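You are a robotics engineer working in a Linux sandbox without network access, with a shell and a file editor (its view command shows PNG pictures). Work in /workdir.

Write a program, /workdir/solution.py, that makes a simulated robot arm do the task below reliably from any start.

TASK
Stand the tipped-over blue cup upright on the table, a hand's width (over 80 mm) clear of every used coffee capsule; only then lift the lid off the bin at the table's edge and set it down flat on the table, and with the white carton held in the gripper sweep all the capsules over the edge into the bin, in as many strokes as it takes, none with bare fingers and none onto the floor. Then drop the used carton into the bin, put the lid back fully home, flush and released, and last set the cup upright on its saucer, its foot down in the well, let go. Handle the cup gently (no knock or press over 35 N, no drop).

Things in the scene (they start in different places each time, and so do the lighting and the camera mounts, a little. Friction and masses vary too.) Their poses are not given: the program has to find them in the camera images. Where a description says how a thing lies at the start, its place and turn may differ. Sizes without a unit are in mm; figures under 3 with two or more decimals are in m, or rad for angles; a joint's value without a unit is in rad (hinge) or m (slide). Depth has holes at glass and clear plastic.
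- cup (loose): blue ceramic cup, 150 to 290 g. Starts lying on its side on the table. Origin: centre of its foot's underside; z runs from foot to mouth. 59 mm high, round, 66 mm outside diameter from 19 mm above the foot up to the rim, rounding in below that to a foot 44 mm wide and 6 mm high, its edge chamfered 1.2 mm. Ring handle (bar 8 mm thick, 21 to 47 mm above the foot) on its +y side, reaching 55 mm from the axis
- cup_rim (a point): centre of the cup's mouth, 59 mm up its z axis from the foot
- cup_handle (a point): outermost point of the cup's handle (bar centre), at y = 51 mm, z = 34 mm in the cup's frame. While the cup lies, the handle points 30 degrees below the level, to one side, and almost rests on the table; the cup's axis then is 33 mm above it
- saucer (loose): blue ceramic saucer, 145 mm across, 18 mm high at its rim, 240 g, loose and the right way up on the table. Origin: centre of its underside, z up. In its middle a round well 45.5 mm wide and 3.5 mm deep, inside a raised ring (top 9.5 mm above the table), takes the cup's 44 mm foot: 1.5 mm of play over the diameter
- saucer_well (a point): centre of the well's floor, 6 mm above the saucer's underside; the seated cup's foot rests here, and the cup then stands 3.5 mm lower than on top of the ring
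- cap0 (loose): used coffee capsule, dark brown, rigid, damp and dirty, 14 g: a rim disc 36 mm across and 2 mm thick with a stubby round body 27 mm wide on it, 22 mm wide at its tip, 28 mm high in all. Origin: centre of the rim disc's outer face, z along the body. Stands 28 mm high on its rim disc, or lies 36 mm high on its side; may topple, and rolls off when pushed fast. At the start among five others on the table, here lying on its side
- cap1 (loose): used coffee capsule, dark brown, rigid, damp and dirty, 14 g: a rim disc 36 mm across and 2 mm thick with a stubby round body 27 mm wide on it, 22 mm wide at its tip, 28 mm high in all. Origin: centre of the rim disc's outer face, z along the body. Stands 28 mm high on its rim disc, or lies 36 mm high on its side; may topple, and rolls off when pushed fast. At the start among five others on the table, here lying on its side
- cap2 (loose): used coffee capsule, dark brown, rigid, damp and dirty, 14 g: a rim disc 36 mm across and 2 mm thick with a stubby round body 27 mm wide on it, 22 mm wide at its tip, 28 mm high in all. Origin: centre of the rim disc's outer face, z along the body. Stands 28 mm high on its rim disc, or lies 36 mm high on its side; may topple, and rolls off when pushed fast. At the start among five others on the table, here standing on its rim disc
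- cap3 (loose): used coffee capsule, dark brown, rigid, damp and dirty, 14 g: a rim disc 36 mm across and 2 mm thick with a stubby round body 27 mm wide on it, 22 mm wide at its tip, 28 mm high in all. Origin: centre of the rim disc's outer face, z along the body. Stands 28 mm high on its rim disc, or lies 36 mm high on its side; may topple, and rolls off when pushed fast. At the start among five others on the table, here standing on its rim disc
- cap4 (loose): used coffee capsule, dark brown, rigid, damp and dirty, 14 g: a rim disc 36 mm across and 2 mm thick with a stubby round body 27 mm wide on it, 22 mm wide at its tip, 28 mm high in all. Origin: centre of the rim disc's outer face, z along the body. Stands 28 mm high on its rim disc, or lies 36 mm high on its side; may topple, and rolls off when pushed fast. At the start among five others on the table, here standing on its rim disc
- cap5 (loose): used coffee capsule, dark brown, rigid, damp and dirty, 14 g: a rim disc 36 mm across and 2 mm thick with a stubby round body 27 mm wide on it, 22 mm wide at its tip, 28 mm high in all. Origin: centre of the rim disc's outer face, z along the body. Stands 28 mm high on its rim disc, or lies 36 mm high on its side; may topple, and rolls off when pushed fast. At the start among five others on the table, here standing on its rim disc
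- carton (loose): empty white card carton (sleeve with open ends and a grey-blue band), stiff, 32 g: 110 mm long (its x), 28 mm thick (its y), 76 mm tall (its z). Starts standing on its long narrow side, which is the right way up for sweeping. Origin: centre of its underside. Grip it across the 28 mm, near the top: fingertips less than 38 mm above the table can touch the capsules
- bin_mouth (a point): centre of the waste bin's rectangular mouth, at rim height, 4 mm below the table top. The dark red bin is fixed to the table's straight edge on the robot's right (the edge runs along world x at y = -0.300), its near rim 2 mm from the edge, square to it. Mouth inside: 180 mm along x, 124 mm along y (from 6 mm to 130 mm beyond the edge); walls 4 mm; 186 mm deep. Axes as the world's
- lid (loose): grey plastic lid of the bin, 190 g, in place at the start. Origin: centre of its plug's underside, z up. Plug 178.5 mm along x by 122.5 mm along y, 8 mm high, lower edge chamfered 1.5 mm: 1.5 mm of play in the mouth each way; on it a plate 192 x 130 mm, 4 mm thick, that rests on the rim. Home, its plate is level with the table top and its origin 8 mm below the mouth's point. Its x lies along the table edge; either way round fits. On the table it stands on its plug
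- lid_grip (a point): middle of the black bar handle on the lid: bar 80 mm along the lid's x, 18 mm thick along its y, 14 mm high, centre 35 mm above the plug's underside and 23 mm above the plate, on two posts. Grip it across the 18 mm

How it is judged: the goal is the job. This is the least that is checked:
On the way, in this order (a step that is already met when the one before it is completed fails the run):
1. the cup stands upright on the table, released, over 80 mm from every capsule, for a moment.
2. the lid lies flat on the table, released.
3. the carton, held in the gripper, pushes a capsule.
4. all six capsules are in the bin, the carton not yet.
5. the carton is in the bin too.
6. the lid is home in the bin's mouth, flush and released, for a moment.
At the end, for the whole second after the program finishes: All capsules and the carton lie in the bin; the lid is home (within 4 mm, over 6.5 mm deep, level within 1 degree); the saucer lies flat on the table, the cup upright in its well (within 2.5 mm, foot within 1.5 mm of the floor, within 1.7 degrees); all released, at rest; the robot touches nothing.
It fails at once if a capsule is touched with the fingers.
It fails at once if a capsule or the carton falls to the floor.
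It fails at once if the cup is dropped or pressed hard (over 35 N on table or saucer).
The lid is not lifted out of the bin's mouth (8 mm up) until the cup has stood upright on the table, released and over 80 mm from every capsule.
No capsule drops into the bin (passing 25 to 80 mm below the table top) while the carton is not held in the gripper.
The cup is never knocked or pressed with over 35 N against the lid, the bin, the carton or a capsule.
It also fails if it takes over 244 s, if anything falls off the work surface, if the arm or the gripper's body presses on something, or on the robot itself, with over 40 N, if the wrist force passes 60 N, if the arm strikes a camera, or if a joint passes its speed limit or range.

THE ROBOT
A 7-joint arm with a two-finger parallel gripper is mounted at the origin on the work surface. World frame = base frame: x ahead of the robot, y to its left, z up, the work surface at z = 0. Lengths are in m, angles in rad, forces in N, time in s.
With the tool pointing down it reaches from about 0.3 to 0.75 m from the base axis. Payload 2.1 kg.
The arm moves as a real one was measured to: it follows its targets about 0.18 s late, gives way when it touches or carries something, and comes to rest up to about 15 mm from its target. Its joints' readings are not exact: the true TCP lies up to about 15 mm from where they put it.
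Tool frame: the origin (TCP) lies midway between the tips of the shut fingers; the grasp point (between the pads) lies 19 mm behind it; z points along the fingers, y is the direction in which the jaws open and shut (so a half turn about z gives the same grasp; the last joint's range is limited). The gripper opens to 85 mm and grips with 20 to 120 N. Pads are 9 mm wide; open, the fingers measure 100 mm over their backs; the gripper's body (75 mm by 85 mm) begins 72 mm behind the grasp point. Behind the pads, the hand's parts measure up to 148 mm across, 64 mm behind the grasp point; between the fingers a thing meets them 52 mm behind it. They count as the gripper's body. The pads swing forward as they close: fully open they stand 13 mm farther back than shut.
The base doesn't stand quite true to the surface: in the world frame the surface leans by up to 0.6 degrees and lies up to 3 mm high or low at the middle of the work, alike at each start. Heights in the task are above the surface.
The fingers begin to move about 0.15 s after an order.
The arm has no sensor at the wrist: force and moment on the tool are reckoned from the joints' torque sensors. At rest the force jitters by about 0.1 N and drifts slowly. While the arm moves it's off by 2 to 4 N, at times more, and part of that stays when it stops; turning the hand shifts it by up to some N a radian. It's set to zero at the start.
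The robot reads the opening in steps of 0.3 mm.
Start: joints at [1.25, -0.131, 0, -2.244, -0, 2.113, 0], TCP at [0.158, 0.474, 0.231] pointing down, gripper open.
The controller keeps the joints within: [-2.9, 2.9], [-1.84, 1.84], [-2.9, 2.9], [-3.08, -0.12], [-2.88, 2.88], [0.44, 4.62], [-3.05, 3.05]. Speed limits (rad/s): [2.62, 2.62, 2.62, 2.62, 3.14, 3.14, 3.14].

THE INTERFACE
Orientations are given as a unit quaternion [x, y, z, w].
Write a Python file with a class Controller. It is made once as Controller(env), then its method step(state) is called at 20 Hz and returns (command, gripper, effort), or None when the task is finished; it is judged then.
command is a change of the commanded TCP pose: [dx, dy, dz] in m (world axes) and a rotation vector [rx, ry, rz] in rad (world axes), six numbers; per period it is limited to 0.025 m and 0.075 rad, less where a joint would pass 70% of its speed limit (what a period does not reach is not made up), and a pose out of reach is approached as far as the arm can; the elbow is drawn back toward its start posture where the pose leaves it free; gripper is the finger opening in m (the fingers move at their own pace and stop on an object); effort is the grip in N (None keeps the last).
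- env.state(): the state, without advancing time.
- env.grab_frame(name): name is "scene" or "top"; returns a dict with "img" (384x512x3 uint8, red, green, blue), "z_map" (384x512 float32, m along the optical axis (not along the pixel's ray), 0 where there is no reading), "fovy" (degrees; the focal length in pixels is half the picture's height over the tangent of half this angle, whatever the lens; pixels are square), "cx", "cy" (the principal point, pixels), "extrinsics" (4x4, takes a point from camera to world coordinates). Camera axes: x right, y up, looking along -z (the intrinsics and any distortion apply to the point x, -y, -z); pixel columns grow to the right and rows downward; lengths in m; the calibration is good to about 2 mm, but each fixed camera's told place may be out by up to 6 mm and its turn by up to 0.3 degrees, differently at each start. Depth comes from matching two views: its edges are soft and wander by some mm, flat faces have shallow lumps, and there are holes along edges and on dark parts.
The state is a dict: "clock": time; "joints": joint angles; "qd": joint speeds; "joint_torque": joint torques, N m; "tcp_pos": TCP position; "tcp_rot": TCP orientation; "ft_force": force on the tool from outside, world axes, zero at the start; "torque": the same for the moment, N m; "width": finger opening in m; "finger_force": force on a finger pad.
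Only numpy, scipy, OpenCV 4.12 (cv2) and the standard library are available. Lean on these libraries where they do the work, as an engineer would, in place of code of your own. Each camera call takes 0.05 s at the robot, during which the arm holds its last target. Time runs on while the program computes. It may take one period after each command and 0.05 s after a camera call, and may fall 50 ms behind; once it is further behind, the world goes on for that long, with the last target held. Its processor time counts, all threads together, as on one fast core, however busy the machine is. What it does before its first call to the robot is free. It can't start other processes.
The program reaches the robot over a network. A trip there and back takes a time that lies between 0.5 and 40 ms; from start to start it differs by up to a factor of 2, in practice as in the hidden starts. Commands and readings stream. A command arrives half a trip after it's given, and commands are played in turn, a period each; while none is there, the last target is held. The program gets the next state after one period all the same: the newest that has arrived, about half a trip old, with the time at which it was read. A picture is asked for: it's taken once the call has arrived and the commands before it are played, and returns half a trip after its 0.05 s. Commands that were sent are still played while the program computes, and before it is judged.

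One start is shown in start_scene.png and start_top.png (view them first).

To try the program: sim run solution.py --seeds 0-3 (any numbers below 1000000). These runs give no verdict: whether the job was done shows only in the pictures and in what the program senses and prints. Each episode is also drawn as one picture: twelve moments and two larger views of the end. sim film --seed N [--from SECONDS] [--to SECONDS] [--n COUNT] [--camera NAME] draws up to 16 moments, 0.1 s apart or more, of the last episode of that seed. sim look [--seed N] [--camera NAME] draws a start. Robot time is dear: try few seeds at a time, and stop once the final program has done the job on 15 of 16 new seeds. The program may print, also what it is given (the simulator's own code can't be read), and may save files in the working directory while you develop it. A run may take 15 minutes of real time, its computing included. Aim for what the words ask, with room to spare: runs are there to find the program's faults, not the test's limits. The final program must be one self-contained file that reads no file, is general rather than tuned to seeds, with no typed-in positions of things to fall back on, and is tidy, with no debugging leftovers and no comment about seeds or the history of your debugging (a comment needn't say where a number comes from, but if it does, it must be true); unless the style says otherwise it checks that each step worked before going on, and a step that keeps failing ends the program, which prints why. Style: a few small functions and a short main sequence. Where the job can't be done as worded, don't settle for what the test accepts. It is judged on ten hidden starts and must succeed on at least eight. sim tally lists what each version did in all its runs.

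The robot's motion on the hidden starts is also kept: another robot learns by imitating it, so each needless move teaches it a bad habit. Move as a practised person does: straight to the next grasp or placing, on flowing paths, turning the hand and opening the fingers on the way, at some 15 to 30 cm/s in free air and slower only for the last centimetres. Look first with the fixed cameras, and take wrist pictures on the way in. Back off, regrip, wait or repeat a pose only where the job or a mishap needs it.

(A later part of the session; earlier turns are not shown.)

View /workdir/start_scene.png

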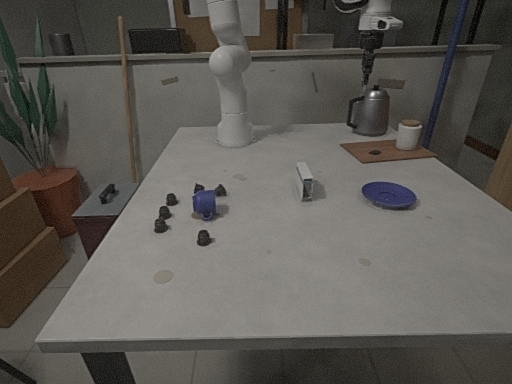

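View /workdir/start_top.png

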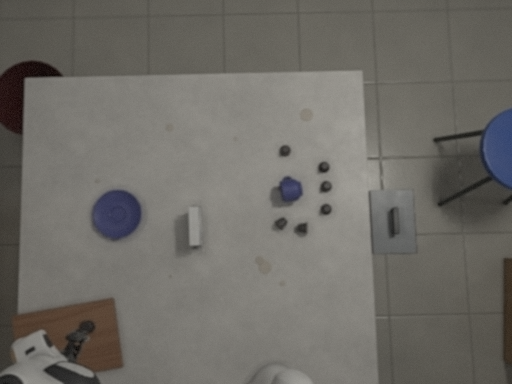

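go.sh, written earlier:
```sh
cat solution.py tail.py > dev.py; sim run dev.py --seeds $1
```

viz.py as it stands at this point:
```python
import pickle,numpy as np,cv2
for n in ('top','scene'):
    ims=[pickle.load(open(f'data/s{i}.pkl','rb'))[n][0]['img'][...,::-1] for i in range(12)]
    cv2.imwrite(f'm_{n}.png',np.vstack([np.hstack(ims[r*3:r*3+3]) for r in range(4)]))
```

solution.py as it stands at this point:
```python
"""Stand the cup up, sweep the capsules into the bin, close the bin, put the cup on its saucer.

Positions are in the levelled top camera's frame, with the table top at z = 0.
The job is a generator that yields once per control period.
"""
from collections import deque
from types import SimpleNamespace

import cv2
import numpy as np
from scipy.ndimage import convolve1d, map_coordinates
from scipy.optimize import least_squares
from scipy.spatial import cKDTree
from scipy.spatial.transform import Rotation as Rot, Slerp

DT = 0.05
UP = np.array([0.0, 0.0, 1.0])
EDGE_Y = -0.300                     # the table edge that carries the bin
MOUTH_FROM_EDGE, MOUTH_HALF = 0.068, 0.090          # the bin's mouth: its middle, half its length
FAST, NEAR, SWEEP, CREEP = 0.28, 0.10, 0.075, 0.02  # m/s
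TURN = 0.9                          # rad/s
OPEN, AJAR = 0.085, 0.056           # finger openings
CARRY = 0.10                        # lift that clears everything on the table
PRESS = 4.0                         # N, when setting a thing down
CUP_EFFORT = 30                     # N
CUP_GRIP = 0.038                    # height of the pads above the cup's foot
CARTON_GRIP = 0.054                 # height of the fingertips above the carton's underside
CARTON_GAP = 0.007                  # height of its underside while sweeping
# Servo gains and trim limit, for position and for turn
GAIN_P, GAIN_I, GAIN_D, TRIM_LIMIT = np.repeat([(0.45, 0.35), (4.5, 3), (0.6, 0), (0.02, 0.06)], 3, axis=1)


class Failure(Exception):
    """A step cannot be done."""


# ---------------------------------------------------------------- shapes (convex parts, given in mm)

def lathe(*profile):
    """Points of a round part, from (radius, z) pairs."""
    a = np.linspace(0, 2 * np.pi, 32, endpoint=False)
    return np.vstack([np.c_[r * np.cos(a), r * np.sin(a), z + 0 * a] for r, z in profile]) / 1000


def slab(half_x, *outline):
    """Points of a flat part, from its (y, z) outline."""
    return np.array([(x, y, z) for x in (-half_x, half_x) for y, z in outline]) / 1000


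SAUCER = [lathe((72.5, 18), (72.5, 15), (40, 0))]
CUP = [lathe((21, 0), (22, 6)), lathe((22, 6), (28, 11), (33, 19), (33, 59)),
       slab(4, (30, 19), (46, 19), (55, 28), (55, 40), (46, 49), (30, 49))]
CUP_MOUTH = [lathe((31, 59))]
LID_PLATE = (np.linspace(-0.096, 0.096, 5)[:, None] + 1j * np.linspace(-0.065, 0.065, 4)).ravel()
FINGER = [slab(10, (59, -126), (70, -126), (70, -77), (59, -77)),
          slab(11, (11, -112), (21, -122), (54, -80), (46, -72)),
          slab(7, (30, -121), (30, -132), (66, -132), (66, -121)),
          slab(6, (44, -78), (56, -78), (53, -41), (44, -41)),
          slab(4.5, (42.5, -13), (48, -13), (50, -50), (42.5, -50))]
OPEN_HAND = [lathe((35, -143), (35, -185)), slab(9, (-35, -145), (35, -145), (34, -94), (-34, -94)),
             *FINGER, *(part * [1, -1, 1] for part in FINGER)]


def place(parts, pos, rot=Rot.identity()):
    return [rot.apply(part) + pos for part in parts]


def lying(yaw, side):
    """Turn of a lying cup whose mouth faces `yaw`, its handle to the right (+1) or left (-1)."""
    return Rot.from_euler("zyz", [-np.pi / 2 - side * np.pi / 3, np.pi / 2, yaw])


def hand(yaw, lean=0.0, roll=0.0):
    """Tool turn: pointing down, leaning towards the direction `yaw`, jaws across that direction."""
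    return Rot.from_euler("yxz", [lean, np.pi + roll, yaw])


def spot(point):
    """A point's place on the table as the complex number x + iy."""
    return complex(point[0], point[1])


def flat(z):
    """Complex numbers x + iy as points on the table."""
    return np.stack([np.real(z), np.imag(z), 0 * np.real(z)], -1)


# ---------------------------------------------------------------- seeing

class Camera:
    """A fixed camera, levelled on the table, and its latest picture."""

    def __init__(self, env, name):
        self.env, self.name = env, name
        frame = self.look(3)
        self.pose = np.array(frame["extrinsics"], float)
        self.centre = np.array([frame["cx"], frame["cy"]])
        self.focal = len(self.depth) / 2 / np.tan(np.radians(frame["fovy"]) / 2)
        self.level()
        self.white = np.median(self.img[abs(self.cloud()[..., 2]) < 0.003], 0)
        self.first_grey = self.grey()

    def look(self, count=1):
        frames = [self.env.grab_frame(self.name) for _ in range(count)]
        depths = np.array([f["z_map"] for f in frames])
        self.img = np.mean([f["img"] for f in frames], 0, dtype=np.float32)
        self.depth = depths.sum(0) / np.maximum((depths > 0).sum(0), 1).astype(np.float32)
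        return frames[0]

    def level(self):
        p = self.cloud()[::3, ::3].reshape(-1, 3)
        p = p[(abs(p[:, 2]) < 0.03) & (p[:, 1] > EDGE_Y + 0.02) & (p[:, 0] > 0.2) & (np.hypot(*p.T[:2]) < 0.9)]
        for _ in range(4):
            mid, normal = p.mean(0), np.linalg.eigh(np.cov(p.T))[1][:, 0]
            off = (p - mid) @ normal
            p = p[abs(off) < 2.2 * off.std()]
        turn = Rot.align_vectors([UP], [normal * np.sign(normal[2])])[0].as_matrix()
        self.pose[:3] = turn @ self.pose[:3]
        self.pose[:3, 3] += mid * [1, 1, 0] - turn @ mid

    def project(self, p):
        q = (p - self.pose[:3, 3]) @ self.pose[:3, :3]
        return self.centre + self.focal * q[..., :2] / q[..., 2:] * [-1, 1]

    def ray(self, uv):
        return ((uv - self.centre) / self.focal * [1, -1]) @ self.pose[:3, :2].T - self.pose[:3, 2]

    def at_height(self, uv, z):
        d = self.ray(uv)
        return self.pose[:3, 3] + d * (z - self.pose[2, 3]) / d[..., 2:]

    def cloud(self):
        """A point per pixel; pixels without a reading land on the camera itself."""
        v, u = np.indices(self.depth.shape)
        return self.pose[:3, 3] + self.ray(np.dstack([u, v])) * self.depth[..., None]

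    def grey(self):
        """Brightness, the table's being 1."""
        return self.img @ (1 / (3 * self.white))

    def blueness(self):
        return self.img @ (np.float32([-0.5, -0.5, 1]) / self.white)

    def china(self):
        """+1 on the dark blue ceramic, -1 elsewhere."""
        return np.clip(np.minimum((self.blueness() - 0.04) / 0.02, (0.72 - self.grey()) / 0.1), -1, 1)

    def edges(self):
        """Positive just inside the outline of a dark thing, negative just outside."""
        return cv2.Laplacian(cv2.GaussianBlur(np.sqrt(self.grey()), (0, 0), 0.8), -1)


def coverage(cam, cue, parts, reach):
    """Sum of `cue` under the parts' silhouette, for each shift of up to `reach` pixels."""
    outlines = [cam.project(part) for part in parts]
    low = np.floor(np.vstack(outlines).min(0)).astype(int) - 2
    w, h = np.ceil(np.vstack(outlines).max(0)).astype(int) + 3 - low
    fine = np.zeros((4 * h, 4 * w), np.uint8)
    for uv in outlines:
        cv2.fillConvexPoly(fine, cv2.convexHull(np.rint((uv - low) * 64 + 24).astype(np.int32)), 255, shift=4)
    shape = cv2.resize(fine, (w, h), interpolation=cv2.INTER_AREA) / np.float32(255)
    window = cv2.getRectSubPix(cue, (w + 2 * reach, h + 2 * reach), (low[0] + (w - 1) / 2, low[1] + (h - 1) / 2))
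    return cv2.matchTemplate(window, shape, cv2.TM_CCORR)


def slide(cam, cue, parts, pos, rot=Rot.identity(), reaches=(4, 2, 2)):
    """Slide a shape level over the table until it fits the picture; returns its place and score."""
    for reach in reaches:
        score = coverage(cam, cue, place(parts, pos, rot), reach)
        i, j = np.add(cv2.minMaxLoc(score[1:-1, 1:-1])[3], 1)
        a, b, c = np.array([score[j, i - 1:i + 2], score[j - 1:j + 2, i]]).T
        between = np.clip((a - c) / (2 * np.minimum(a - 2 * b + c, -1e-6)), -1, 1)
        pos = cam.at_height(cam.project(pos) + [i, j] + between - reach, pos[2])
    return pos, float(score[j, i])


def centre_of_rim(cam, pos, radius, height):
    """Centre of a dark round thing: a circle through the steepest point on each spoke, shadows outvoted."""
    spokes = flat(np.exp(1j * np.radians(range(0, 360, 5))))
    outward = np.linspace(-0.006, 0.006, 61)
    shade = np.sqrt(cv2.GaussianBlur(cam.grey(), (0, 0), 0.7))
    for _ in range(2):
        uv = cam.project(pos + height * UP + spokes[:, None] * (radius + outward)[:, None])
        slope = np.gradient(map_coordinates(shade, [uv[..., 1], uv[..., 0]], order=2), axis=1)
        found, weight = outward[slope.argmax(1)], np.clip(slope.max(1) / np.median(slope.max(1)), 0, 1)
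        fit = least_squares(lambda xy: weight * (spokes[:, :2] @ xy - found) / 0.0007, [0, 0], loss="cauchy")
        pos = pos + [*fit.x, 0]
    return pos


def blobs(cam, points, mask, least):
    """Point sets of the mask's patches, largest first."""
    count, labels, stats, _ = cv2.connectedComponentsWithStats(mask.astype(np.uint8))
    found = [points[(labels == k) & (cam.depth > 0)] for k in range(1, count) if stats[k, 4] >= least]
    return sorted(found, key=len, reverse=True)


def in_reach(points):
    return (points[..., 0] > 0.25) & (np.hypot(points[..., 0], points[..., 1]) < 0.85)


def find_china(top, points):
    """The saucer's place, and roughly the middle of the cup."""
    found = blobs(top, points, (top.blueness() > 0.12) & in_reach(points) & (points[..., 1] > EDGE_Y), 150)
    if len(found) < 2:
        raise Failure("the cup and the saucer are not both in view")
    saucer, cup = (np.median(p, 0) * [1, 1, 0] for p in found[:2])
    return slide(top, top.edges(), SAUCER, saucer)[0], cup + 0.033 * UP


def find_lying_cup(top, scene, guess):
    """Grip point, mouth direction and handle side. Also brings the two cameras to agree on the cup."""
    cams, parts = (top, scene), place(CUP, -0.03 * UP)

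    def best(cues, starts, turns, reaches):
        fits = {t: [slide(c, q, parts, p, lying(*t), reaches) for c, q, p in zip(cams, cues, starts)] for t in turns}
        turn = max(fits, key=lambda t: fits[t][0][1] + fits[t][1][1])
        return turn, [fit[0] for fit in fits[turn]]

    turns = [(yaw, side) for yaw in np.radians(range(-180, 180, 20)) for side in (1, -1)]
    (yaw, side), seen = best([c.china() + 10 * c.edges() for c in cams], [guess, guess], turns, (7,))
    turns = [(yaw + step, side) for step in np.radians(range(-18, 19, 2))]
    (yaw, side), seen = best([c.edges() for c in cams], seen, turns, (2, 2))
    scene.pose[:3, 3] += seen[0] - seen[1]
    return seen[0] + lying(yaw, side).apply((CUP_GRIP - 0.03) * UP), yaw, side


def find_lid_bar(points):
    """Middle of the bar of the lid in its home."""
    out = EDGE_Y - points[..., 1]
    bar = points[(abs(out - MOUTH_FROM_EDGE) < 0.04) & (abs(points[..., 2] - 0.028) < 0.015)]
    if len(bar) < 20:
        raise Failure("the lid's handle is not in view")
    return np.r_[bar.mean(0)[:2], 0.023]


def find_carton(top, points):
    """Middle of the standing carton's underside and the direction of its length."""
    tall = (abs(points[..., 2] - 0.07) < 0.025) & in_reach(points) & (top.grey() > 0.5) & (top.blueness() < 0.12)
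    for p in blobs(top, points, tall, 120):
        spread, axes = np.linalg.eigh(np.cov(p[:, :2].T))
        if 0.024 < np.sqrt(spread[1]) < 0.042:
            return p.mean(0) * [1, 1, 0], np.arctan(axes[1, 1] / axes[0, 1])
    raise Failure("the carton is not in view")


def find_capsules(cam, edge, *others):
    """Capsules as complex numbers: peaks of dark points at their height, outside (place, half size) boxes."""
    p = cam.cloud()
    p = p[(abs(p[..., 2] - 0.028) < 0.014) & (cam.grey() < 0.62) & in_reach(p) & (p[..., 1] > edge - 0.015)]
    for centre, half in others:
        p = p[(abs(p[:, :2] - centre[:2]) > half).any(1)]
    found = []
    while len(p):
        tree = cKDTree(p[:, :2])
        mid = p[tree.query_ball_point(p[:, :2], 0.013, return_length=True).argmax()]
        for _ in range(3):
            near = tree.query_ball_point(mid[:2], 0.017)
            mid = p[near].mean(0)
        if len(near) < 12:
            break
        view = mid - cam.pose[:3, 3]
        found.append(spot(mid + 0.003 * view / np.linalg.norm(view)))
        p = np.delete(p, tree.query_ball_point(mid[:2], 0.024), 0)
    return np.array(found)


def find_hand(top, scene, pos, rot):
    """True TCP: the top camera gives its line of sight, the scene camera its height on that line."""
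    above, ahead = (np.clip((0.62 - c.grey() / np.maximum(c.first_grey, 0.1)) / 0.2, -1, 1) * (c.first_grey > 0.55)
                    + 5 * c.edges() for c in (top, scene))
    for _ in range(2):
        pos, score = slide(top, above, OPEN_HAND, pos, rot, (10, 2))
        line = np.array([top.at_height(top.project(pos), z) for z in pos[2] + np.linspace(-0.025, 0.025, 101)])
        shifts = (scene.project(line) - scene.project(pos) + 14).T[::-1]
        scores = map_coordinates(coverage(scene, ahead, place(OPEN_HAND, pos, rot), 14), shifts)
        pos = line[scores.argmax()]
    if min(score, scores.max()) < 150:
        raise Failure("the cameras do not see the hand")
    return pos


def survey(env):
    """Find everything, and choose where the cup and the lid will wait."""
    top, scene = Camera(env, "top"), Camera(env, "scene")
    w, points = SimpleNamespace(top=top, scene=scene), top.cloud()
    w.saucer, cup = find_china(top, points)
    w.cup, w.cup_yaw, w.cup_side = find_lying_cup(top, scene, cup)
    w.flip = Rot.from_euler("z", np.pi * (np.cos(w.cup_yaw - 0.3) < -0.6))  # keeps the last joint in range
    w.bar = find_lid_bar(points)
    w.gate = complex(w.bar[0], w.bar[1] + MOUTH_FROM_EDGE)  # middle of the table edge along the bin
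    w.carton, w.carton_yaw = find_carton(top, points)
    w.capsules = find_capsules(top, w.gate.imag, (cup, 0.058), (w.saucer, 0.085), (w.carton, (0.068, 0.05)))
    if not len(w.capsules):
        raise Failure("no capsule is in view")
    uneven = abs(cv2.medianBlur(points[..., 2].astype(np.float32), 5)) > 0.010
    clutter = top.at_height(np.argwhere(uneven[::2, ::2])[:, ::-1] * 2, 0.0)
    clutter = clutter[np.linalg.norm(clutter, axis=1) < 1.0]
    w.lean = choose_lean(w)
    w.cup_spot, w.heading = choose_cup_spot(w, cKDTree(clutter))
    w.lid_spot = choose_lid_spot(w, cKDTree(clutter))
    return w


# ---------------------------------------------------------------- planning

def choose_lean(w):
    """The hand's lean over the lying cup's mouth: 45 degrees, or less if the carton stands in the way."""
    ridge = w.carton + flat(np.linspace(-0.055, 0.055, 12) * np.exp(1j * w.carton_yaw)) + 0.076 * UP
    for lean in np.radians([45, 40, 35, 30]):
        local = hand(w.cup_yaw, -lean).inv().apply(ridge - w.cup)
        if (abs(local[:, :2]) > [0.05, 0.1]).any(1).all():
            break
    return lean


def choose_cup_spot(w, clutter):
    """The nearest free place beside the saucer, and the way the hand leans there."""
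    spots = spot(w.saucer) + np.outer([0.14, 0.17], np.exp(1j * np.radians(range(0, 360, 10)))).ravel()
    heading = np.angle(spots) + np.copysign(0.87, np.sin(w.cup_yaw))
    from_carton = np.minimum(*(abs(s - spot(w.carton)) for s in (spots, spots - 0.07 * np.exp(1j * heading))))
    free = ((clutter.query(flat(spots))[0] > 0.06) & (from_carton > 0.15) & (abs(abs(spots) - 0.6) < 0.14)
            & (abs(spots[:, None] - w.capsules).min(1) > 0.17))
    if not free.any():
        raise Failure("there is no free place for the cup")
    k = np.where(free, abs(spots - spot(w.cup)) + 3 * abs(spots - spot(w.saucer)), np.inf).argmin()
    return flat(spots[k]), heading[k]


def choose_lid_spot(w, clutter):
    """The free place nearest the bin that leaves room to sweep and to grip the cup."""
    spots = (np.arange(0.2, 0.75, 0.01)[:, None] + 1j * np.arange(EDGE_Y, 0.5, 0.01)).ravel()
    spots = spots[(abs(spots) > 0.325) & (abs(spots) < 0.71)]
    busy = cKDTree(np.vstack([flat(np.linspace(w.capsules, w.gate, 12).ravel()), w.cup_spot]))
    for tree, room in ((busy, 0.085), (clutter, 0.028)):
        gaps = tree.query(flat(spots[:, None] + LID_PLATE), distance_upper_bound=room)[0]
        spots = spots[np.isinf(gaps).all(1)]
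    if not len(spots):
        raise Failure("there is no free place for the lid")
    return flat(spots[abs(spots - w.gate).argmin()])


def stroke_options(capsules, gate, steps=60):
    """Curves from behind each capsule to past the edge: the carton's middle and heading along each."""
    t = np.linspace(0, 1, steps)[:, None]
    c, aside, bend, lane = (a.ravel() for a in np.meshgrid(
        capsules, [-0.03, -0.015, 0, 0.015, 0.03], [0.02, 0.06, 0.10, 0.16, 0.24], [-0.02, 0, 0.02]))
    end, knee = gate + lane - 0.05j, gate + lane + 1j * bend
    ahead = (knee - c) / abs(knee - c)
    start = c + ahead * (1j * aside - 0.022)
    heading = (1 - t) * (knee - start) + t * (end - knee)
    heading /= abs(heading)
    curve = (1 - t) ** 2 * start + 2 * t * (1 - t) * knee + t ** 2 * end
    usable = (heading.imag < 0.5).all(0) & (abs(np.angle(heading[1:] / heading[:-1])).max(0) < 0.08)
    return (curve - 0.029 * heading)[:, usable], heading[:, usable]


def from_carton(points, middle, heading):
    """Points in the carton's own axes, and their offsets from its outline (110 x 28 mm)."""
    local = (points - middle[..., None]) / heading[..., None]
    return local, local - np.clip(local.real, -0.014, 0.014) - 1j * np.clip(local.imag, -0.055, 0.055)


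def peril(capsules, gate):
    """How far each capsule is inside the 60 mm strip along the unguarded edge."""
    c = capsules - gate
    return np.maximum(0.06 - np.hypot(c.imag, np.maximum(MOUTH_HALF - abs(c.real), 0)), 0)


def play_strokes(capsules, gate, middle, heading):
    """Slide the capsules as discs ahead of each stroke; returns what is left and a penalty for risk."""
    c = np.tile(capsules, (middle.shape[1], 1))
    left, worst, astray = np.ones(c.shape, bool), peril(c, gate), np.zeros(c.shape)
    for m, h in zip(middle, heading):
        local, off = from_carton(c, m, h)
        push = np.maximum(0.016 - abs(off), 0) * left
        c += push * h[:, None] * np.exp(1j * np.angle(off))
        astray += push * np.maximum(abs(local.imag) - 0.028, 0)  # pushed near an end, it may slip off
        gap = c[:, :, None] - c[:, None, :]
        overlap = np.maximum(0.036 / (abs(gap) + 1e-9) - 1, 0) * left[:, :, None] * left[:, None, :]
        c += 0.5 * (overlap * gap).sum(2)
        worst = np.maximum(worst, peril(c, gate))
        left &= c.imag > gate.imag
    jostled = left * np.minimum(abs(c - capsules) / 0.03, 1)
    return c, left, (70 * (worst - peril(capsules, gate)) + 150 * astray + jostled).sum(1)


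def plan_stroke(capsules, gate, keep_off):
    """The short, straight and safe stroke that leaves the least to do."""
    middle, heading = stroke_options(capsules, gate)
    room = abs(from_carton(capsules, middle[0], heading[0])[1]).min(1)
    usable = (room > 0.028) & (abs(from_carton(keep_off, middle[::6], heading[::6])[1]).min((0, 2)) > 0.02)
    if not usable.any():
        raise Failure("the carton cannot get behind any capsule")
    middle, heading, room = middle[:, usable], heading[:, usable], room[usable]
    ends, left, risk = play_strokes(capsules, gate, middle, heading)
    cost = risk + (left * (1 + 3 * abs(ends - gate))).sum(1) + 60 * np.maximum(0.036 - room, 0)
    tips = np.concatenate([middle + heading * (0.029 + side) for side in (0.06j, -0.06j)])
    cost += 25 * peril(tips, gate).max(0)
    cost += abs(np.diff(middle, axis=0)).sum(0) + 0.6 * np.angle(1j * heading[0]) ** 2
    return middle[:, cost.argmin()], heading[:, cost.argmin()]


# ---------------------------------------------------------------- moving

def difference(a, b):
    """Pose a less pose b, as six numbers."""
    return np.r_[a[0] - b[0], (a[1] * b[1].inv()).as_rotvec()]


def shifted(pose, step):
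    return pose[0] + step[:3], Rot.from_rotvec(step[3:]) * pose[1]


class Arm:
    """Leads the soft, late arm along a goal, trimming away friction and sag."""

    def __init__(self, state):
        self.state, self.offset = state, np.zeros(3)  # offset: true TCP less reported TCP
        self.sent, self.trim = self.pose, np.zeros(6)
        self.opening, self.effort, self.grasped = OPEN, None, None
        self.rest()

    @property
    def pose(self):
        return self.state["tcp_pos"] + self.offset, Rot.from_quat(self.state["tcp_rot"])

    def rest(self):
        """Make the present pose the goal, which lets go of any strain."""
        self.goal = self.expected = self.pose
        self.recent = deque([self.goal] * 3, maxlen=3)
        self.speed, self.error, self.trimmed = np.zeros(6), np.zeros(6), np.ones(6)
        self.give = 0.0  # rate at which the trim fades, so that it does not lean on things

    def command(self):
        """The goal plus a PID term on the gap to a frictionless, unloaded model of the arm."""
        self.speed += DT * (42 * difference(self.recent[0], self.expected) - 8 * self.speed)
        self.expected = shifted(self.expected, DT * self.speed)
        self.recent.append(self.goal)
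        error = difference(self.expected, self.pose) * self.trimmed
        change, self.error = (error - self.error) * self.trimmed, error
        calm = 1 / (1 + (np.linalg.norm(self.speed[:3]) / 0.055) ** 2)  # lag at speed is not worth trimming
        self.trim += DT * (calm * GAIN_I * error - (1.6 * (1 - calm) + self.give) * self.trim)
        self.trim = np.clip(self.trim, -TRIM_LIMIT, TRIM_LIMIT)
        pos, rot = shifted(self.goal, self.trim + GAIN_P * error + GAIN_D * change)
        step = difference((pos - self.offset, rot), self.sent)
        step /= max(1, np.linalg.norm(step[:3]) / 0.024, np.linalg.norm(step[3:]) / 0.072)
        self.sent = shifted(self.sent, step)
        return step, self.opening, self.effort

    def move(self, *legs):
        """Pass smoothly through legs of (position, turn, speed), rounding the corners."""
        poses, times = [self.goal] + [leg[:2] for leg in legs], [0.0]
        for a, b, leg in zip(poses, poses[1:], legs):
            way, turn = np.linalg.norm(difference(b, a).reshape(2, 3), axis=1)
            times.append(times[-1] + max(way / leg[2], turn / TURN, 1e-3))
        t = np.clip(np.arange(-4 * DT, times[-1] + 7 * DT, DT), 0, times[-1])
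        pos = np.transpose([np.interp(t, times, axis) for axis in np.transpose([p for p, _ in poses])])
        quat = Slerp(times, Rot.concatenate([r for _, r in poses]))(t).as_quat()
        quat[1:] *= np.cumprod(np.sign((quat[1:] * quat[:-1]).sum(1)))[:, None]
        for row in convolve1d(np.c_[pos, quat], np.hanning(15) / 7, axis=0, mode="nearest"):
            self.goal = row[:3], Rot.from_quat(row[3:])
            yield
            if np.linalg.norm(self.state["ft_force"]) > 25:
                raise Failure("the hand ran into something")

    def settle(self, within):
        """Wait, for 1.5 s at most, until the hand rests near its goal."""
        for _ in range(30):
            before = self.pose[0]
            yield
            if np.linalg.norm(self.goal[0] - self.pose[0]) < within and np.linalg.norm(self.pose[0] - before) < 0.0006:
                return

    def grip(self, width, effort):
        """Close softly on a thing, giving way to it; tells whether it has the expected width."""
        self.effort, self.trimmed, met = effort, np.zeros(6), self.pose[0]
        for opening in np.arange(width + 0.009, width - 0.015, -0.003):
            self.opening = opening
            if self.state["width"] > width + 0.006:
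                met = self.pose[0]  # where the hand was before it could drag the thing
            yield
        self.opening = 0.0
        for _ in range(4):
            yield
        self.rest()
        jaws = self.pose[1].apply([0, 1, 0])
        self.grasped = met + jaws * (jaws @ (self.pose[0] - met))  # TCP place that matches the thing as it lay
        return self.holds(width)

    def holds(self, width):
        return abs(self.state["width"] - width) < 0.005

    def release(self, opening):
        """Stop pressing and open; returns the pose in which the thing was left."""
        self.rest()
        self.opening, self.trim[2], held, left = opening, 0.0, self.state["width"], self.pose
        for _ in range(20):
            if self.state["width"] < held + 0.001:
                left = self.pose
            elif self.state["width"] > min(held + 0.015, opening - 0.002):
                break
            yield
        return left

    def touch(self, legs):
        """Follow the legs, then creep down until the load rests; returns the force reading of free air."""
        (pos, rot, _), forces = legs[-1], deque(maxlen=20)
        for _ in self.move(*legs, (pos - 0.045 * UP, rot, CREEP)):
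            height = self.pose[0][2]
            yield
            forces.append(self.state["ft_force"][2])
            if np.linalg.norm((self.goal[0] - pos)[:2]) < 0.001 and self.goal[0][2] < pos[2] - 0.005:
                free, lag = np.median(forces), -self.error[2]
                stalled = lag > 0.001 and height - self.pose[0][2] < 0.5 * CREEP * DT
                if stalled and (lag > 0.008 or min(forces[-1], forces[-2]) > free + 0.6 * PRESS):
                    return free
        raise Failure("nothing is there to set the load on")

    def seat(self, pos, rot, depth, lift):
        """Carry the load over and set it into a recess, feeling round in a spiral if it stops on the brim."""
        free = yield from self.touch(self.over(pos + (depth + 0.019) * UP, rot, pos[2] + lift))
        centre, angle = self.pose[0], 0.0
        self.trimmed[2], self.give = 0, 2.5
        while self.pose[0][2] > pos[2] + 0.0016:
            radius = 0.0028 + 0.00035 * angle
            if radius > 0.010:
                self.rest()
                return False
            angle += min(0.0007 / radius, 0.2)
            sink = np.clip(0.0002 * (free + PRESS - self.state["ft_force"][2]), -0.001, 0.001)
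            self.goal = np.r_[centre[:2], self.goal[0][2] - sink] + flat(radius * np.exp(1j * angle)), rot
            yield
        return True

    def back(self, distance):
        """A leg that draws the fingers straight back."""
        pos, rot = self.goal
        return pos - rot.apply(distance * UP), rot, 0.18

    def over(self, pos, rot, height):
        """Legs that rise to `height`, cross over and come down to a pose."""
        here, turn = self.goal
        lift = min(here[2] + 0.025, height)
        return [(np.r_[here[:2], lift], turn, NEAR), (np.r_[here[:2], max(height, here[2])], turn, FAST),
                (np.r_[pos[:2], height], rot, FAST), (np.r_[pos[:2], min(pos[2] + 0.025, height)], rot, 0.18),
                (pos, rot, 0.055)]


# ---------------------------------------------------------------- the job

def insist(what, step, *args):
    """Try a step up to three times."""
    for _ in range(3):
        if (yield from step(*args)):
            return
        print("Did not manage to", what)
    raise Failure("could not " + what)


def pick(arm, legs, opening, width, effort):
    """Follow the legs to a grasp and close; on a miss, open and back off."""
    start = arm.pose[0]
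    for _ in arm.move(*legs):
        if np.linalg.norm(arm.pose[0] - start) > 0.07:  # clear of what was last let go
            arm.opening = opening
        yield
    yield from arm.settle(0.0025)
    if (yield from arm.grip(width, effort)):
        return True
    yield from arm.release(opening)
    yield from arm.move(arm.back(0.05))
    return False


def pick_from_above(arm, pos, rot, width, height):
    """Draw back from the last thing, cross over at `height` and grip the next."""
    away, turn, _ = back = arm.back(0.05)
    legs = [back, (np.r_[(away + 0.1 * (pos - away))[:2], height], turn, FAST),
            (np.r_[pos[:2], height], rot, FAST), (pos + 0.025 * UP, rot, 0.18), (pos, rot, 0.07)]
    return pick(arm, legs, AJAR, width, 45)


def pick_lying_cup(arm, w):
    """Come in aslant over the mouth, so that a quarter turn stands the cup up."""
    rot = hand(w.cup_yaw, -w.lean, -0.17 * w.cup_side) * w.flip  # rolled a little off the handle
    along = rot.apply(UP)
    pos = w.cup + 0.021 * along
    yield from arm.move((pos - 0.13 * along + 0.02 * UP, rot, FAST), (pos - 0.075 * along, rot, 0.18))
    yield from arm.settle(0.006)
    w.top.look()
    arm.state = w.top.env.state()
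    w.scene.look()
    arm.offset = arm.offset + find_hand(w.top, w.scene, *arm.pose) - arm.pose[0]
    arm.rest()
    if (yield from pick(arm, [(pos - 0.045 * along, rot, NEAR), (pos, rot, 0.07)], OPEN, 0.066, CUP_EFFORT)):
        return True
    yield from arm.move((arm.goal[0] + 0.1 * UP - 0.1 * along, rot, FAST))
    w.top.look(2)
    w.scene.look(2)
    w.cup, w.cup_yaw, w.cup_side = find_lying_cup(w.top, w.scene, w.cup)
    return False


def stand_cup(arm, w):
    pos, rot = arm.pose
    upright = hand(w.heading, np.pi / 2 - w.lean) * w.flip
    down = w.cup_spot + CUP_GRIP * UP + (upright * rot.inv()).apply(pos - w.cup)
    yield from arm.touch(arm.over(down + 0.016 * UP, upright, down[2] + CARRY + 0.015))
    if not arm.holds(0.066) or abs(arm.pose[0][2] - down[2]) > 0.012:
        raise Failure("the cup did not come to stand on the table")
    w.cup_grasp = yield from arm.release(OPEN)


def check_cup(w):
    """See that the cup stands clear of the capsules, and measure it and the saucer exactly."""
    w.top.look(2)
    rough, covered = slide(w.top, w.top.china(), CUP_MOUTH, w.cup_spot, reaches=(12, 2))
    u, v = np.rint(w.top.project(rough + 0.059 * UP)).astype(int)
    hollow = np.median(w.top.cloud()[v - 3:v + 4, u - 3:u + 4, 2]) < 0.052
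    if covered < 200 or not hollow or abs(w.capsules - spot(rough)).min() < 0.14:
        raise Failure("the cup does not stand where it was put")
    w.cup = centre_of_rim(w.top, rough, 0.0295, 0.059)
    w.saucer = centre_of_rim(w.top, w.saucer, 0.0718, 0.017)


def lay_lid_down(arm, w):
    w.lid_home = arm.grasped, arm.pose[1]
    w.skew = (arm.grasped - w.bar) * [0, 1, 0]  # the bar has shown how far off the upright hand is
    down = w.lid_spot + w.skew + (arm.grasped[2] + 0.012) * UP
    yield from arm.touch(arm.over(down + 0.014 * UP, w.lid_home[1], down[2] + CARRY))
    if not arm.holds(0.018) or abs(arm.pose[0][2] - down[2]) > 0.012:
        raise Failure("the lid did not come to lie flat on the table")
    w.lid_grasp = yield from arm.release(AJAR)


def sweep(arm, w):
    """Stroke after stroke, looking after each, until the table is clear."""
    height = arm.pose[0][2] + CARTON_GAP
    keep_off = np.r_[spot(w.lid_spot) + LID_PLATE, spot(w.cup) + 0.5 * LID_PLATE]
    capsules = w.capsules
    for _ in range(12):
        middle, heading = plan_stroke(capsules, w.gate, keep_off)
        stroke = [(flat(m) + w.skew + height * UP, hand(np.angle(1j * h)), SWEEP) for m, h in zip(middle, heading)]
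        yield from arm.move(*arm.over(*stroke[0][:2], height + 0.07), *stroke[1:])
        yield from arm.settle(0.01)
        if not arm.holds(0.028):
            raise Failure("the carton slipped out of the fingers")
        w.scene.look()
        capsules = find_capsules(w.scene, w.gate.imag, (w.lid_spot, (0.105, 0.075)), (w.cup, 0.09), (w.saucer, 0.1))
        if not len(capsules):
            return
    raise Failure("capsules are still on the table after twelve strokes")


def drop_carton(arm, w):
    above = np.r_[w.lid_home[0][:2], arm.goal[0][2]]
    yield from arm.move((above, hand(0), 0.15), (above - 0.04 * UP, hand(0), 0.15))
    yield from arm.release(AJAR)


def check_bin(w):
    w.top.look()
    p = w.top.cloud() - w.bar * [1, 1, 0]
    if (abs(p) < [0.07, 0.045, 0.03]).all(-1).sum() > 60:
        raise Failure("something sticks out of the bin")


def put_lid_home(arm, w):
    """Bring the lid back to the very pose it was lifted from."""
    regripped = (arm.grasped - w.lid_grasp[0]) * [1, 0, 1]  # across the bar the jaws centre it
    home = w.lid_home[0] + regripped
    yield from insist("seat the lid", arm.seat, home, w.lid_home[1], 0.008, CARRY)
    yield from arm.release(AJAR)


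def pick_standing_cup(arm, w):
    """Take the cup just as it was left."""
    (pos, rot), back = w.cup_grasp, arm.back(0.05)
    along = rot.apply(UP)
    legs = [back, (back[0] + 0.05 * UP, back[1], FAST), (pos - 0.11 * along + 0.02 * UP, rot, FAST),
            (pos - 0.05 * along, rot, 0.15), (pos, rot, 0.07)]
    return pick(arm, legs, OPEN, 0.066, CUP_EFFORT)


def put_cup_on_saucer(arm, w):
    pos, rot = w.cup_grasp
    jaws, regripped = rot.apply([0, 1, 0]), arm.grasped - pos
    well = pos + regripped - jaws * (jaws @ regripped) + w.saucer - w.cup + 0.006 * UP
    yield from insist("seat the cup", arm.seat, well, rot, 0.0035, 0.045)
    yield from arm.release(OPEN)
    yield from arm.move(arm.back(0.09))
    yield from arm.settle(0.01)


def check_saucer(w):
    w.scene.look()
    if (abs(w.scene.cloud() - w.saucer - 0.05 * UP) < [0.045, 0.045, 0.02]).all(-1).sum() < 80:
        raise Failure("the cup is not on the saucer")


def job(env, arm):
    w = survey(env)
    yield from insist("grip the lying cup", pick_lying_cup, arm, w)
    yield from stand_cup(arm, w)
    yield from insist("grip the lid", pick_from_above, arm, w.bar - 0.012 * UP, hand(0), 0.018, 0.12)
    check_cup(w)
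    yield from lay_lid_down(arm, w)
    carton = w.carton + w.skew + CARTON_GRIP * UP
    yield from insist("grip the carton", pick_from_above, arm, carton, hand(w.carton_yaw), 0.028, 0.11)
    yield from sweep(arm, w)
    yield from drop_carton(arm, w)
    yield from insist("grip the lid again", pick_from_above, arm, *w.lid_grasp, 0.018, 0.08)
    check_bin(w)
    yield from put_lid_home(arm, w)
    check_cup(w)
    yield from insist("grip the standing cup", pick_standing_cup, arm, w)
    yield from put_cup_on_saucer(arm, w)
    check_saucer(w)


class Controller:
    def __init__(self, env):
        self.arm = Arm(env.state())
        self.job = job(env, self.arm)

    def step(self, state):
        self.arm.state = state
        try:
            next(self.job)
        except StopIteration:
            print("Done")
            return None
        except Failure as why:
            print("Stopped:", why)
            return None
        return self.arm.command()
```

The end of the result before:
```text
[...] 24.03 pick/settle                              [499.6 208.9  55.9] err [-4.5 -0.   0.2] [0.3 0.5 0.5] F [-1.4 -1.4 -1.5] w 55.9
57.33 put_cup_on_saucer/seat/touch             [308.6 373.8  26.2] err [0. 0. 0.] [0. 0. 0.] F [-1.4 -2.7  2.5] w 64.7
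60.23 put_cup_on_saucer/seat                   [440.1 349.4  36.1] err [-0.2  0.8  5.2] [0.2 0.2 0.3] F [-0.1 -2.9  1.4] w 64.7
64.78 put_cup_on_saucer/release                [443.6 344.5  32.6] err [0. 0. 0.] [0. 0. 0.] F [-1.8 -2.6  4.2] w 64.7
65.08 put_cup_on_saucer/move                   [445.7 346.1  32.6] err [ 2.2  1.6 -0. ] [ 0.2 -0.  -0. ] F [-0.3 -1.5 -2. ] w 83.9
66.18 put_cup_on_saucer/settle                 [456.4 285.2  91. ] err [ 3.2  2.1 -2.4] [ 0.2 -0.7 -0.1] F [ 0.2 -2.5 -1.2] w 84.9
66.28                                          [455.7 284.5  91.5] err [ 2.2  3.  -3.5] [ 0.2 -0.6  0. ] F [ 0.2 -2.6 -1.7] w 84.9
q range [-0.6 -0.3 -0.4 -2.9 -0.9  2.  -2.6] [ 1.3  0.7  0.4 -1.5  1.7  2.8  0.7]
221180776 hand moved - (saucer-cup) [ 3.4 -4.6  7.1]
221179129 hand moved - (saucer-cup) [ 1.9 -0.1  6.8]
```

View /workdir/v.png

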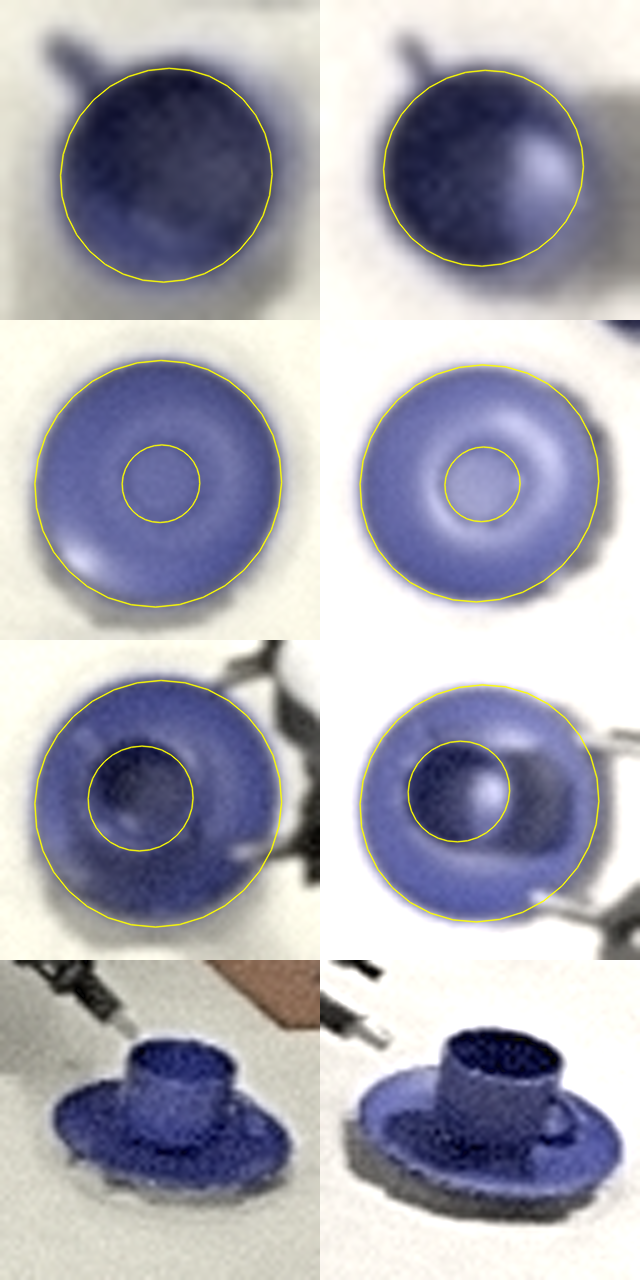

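```bash
cd /workdir; python3 - <<'E'
s=open('solution.py').read()
def rep(a,b):
    global s
    assert s.count(a)==1,a
    s=s.replace(a,b)
a=s.index('def choose_lid_spot');b=s.index('def stroke_options')
s=s[:a]+'''def choose_lid_spot(w, clutter):
    """A free place on the way to the carton, wide of where swept capsules may stray."""
    spots = (np.arange(0.1, 0.75, 0.01)[:, None] + 1j * np.arange(EDGE_Y + 0.09, 0.5, 0.01)).ravel()
    spots = spots[(abs(spots) > 0.325) & (abs(spots) < 0.71)]
    for tree, room in ((clutter, 0.028), (cKDTree(flat(np.r_[w.capsules, spot(w.cup_spot)])), 0.085)):
        gaps = tree.query(flat(spots[:, None] + LID_PLATE), distance_upper_bound=room)[0]
        spots = spots[np.isinf(gaps).all(1)]
    if not len(spots):
        raise Failure("there is no free place for the lid")
    lanes = np.linspace(w.capsules, w.gate, 5)
    gaps = abs((spots[:, None] + LID_PLATE)[..., None, None] - lanes).min((1, 3))
    cramped = np.maximum([0.11, 0.17, 0.19, 0.19, 0.19] - gaps, 0).max(1)
    return flat(spots[(abs(spots - w.gate) + 10 * cramped).argmin()])


'''+s[b:]
rep('''        capsules = find_capsules(w.scene, w.gate.imag, (w.lid_spot, (0.105, 0.075)), (w.cup, 0.09), (w.saucer, 0.1))
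''','''        capsules = find_capsules(w.scene, w.gate.imag, (arm.pose[0] - w.skew, (0.08, 0.036)),
                                 (w.lid_spot, (0.115, 0.085)), (w.cup, 0.09), (w.saucer, 0.1))
''')
rep('CARTON_GAP = 0.007 ','CARTON_GAP = 0.009 ')
rep('''            self.goal = row[:3], Rot.from_quat(row[3:])
            yield
            if np.linalg.norm(self.state["ft_force"]) > 25:''','''            self.goal, before = (row[:3], Rot.from_quat(row[3:])), self.state
            yield
            if all(np.linalg.norm(state["ft_force"]) > 20 for state in (before, self.state)):''')
open('solution.py','w').write(s)
E
cat > t18.py <<'E'
from solution import *
import pickle,time
class Env:
    def __init__(s,d): s.d=d;s.i=0
    def grab_frame(s,n): s.i+=1; return s.d[n][s.i%3]
ims=[]
for i in range(36):
    t=time.process_time();w=survey(Env(pickle.load(open(f'data/s{i}.pkl','rb'))));t=time.process_time()-t
    im=np.clip(w.top.img[...,::-1],0,255).astype(np.uint8).copy();P=lambda z:np.rint(w.top.project(flat(z))).astype(np.int32)
    cv2.polylines(im,[cv2.convexHull(P(spot(w.lid_spot)+LID_PLATE))],True,(0,0,255));cv2.circle(im,tuple(P(spot(w.cup_spot))),11,(0,160,0))
    im=im[100:384,60:400].copy();cv2.putText(im,str(i),(2,14),0,.5,(0,255,255));ims.append(cv2.resize(im,None,fx=.9,fy=.9));print(i,w.lid_spot[:2].round(2),round(t,2),end=' | ')
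cv2.imwrite('v.png',np.vstack([np.hstack(ims[k:k+6]) for k in range(0,36,6)]))
E
python3 t18.py
```

View /workdir/v.png

```text
0 [0.31 0.14] 0.71 | 1 [0.7  0.07] 0.74 | 2 [0.65 0.13] 0.69 | 3 [0.69 0.15] 0.67 | 4 [0.27 0.2 ] 0.56 | 5 [0.22 0.24] 0.62 | 6 [0.23 0.23] 0.67 | 7 [0.69 0.13] 0.66 | 8 [0.27 0.19] 0.72 | 9 [0.65 0.18] 0.6 | 10 [0.29 0.16] 0.65 | 11 [0.68 0.14] 0.74 | 12 [0.26 0.2 ] 0.74 | 13 [0.25 0.21] 0.69 | 14 [0.23 0.23] 0.76 | 15 [0.23 0.23] 0.73 | 16 [0.68 0.16] 0.73 | 17 [0.29 0.16] 0.64 | 18 [0.7 0.1] 0.76 | 19 [0.3  0.19] 0.7 | 20 [0.67 0.15] 0.74 | 21 [0.68 0.1 ] 0.73 | 22 [0.29 0.17] 0.64 | 23 [0.28 0.17] 0.67 | 24 [0.3  0.22] 0.67 | 25 [0.27 0.2 ] 0.66 | 26 [0.25 0.21] 0.82 | 27 [0.48 0.12] 0.76 | 28 [0.29 0.17] 0.72 | 29 [0.24 0.23] 0.64 | 30 [0.25 0.21] 0.67 | 31 [0.28 0.24] 0.51 | 32 [0.29 0.16] 0.62 | 33 [0.66 0.14] 0.59 | 34 [0.34 0.29] 0.6 | 35 [0.26 0.2 ] 0.66 |
```

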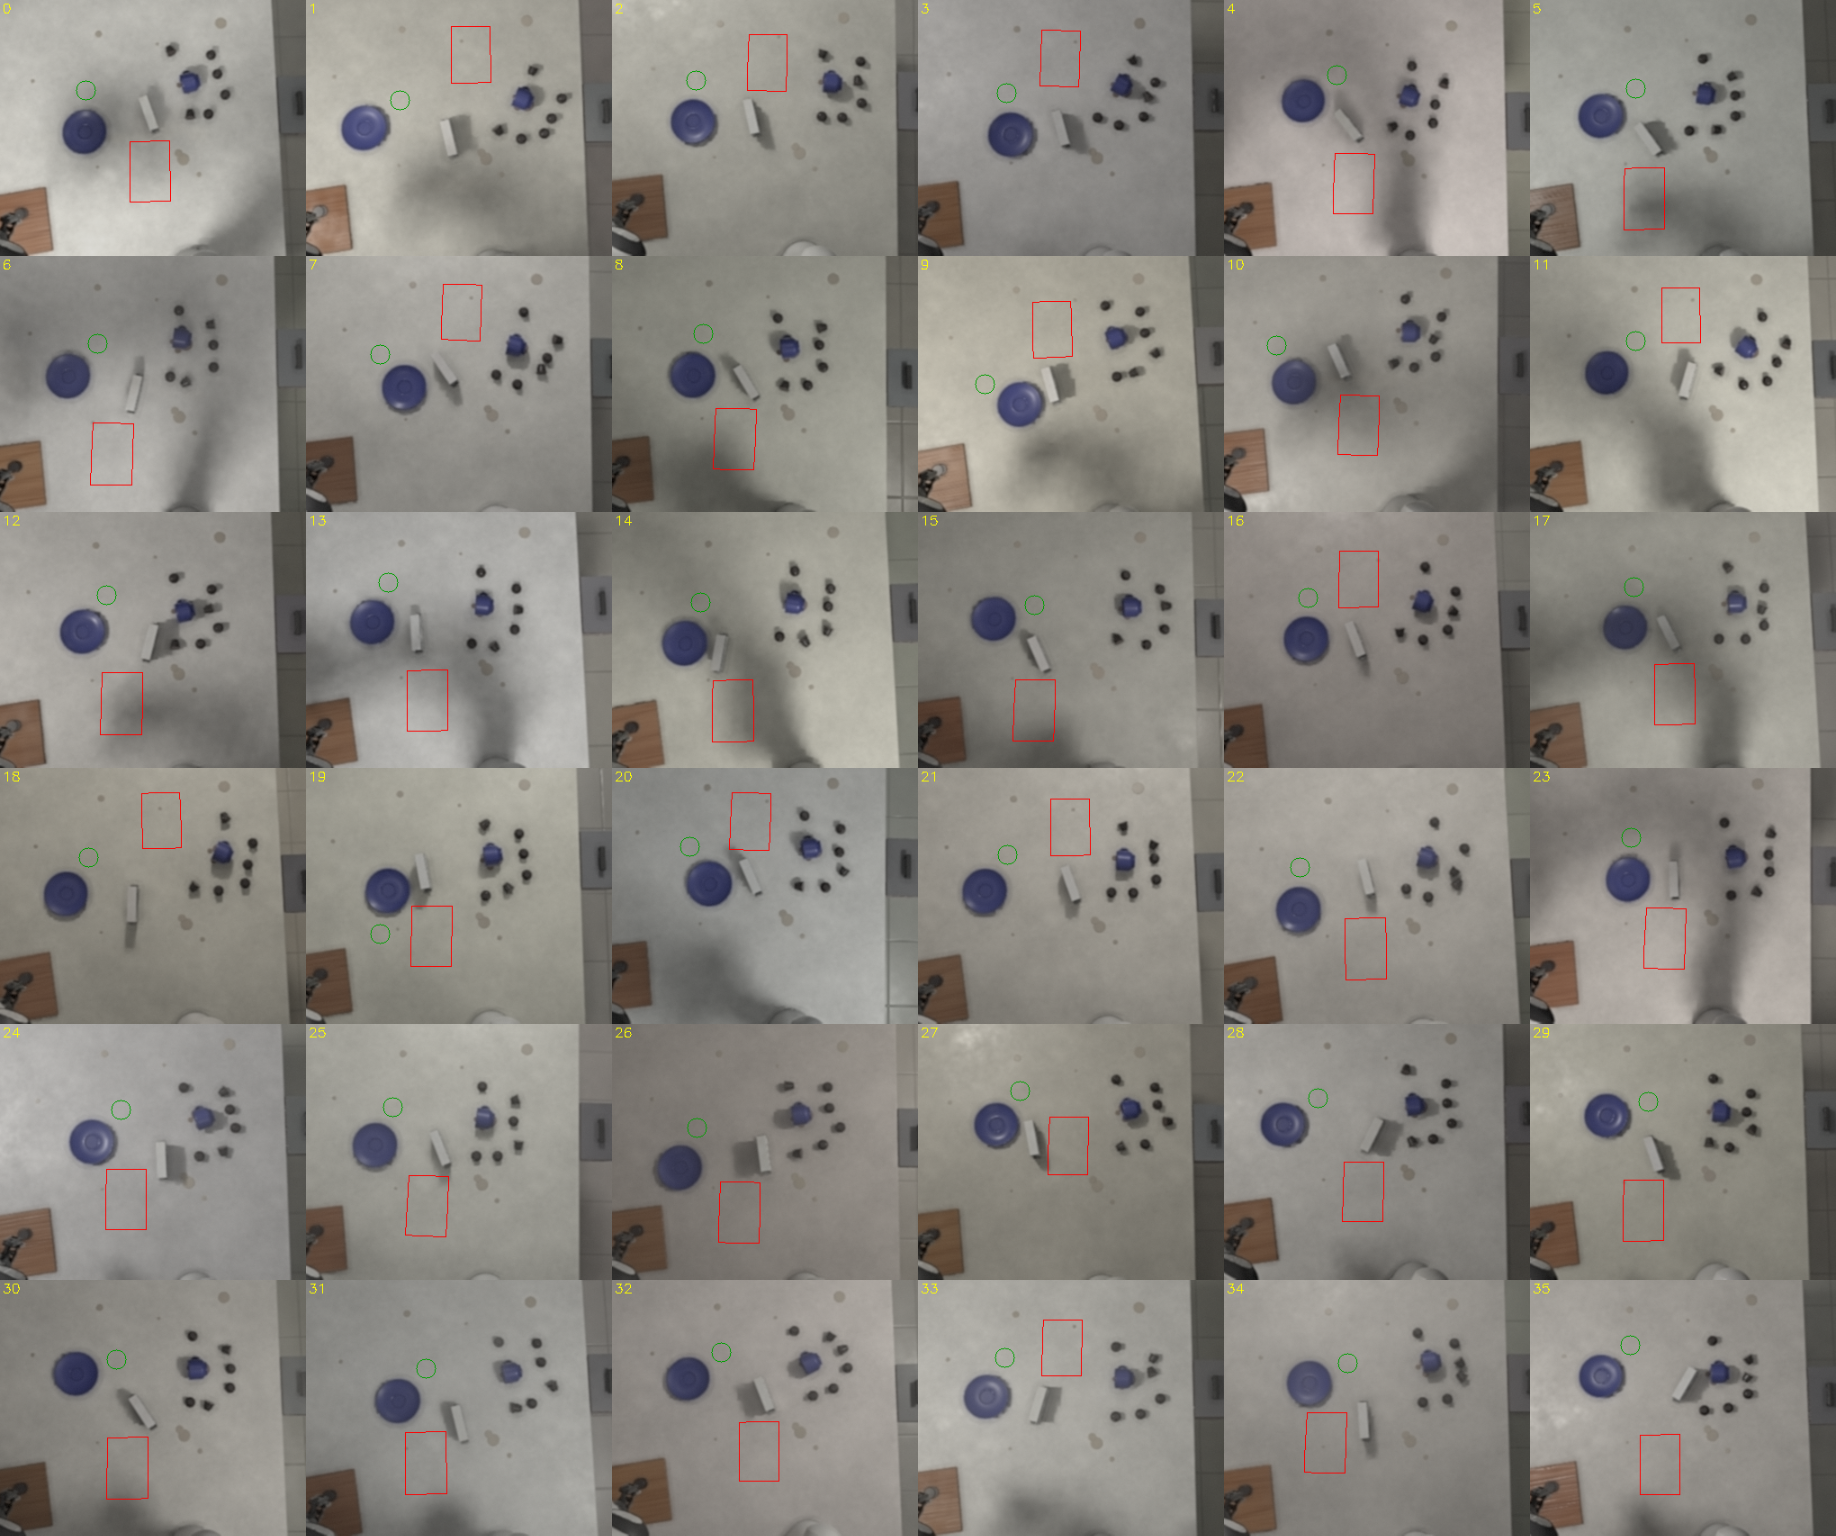

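```bash
cd /workdir; sed -i 's/^CARRY = 0.10  /CARRY = 0.115 /; s/down\[2\] + CARRY + 0.015/down[2] + CARRY/; s/((clutter, 0.028), /((clutter, 0.04), /' solution.py; grep -n CARRY solution.py; python3 t18.py; echo; sh go.sh 200,201,206,216 2>&1 | tail -40
```

```text
23:CARRY = 0.115                       # lift that clears everything on the table
611:    yield from arm.touch(arm.over(down + 0.016 * UP, upright, down[2] + CARRY))
633:    yield from arm.touch(arm.over(down + 0.014 * UP, w.lid_home[1], down[2] + CARRY))
676:    yield from insist("seat the lid", arm.seat, home, w.lid_home[1], 0.008, CARRY)
0 [0.3  0.14] 0.7 | 1 [0.7  0.07] 0.66 | 2 [0.66 0.13] 0.61 | 3 [0.69 0.15] 0.64 | 4 [0.27 0.2 ] 0.6 | 5 [0.21 0.25] 0.62 | 6 [0.22 0.24] 0.62 | 7 [0.3  0.14] 0.63 | 8 [0.26 0.2 ] 0.6 | 9 [0.66 0.18] 0.46 | 10 [0.29 0.16] 0.49 | 11 [0.68 0.14] 0.47 | 12 [0.26 0.21] 0.44 | 13 [0.25 0.21] 0.46 | 14 [0.21 0.25] 0.45 | 15 [0.22 0.24] 0.53 | 16 [0.69 0.16] 0.46 | 17 [0.29 0.16] 0.46 | 18 [0.7 0.1] 0.47 | 19 [0.28 0.18] 0.47 | 20 [0.69 0.15] 0.5 | 21 [0.7 0.1] 0.5 | 22 [0.29 0.17] 0.5 | 23 [0.26 0.2 ] 0.46 | 24 [0.28 0.23] 0.57 | 25 [0.26 0.2 ] 0.52 | 26 [0.24 0.22] 0.48 | 27 [0.33 0.11] 0.5 | 28 [0.27 0.19] 0.51 | 29 [0.22 0.24] 0.46 | 30 [0.24 0.22] 0.45 | 31 [0.27 0.25] 0.44 | 32 [0.28 0.17] 0.53 | 33 [0.67 0.14] 0.43 | 34 [0.33 0.3 ] 0.47 | 35 [0.26 0.2 ] 0.56 | 
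seed 200: ran (82.63 s, 0.28 s of it while the program computed)
  peaks (forces smoothed over 0.04 s; joint_speed as a share of its limit): {'wrist_N': 7.21, 'joint_speed': 0.37}
  printed:
    Done
    tag 221746126 strokes [6, 4, 2, 1] off [-12.3  -2.    1.5]
    put_lid_home touch 6.5 end 1.6 search 2.45s xyerr [0.6 0.7] moved [ 0.6 -1.1]
    put_cup_on_saucer touch 0.2 end 0.2 search 0.00s xyerr [1.5 0.1] moved [0. 0.]
seed 201: ran (64.23 s, 0.39 s of it while the program computed)
  peaks (forces smoothed over 0.04 s; joint_speed as a share of its limit): {'wrist_N': 11.36, 'joint_speed': 0.48}
  printed:
    Done
    tag 221696465 strokes [6, 3] off [-5.3  6.5 -1. ]
    put_lid_home touch 0.9 end 0.9 search 0.00s xyerr [ 0.7 -0.8] moved [0. 0.]
    put_cup_on_saucer touch 0.5 end 0.5 search 0.00s xyerr [0.9 0.2] moved [0. 0.]
seed 206: ran (69.59 s, 0.26 s of it while the program computed)
  peaks (forces smoothed over 0.04 s; joint_speed as a share of its limit): {'wrist_N': 7.82, 'joint_speed': 0.39}
  printed:
    Done
    tag 221715285 strokes [6, 3, 1] off [-5.2  4.9 -2. ]
    put_lid_home touch 1.2 end 1.2 search 0.00s xyerr [ 0.7 -0.2] moved [0. 0.]
    put_cup_on_saucer touch 0.4 end 0.4 search 0.00s xyerr [0.8 0.8] moved [0. 0.]
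seed 216: ran (70.76 s, 0.23 s of it while the program computed)
  peaks (forces smoothed over 0.04 s; joint_speed as a share of its limit): {'wrist_N': 6.98, 'joint_speed': 0.44}
  printed:
    Done
    tag 221712621 strokes [6, 3] off [-8.7  6.2  2.5]
    put_lid_home touch 6.7 end 1.6 search 2.55s xyerr [0.1 0.7] moved [ 0.5 -1. ]
    put_cup_on_saucer touch 4.2 end 1.7 search 2.55s xyerr [0.6 0.9] moved [-0.3  3.5]
seed 200 drawn, picture: /workdir/pics/film_61_200.png
seed 201 drawn, picture: /workdir/pics/film_61_201.png
seed 206 drawn, picture: /workdir/pics/film_61_206.png
seed 216 drawn, picture: /workdir/pics/film_61_216.png
4 run
```

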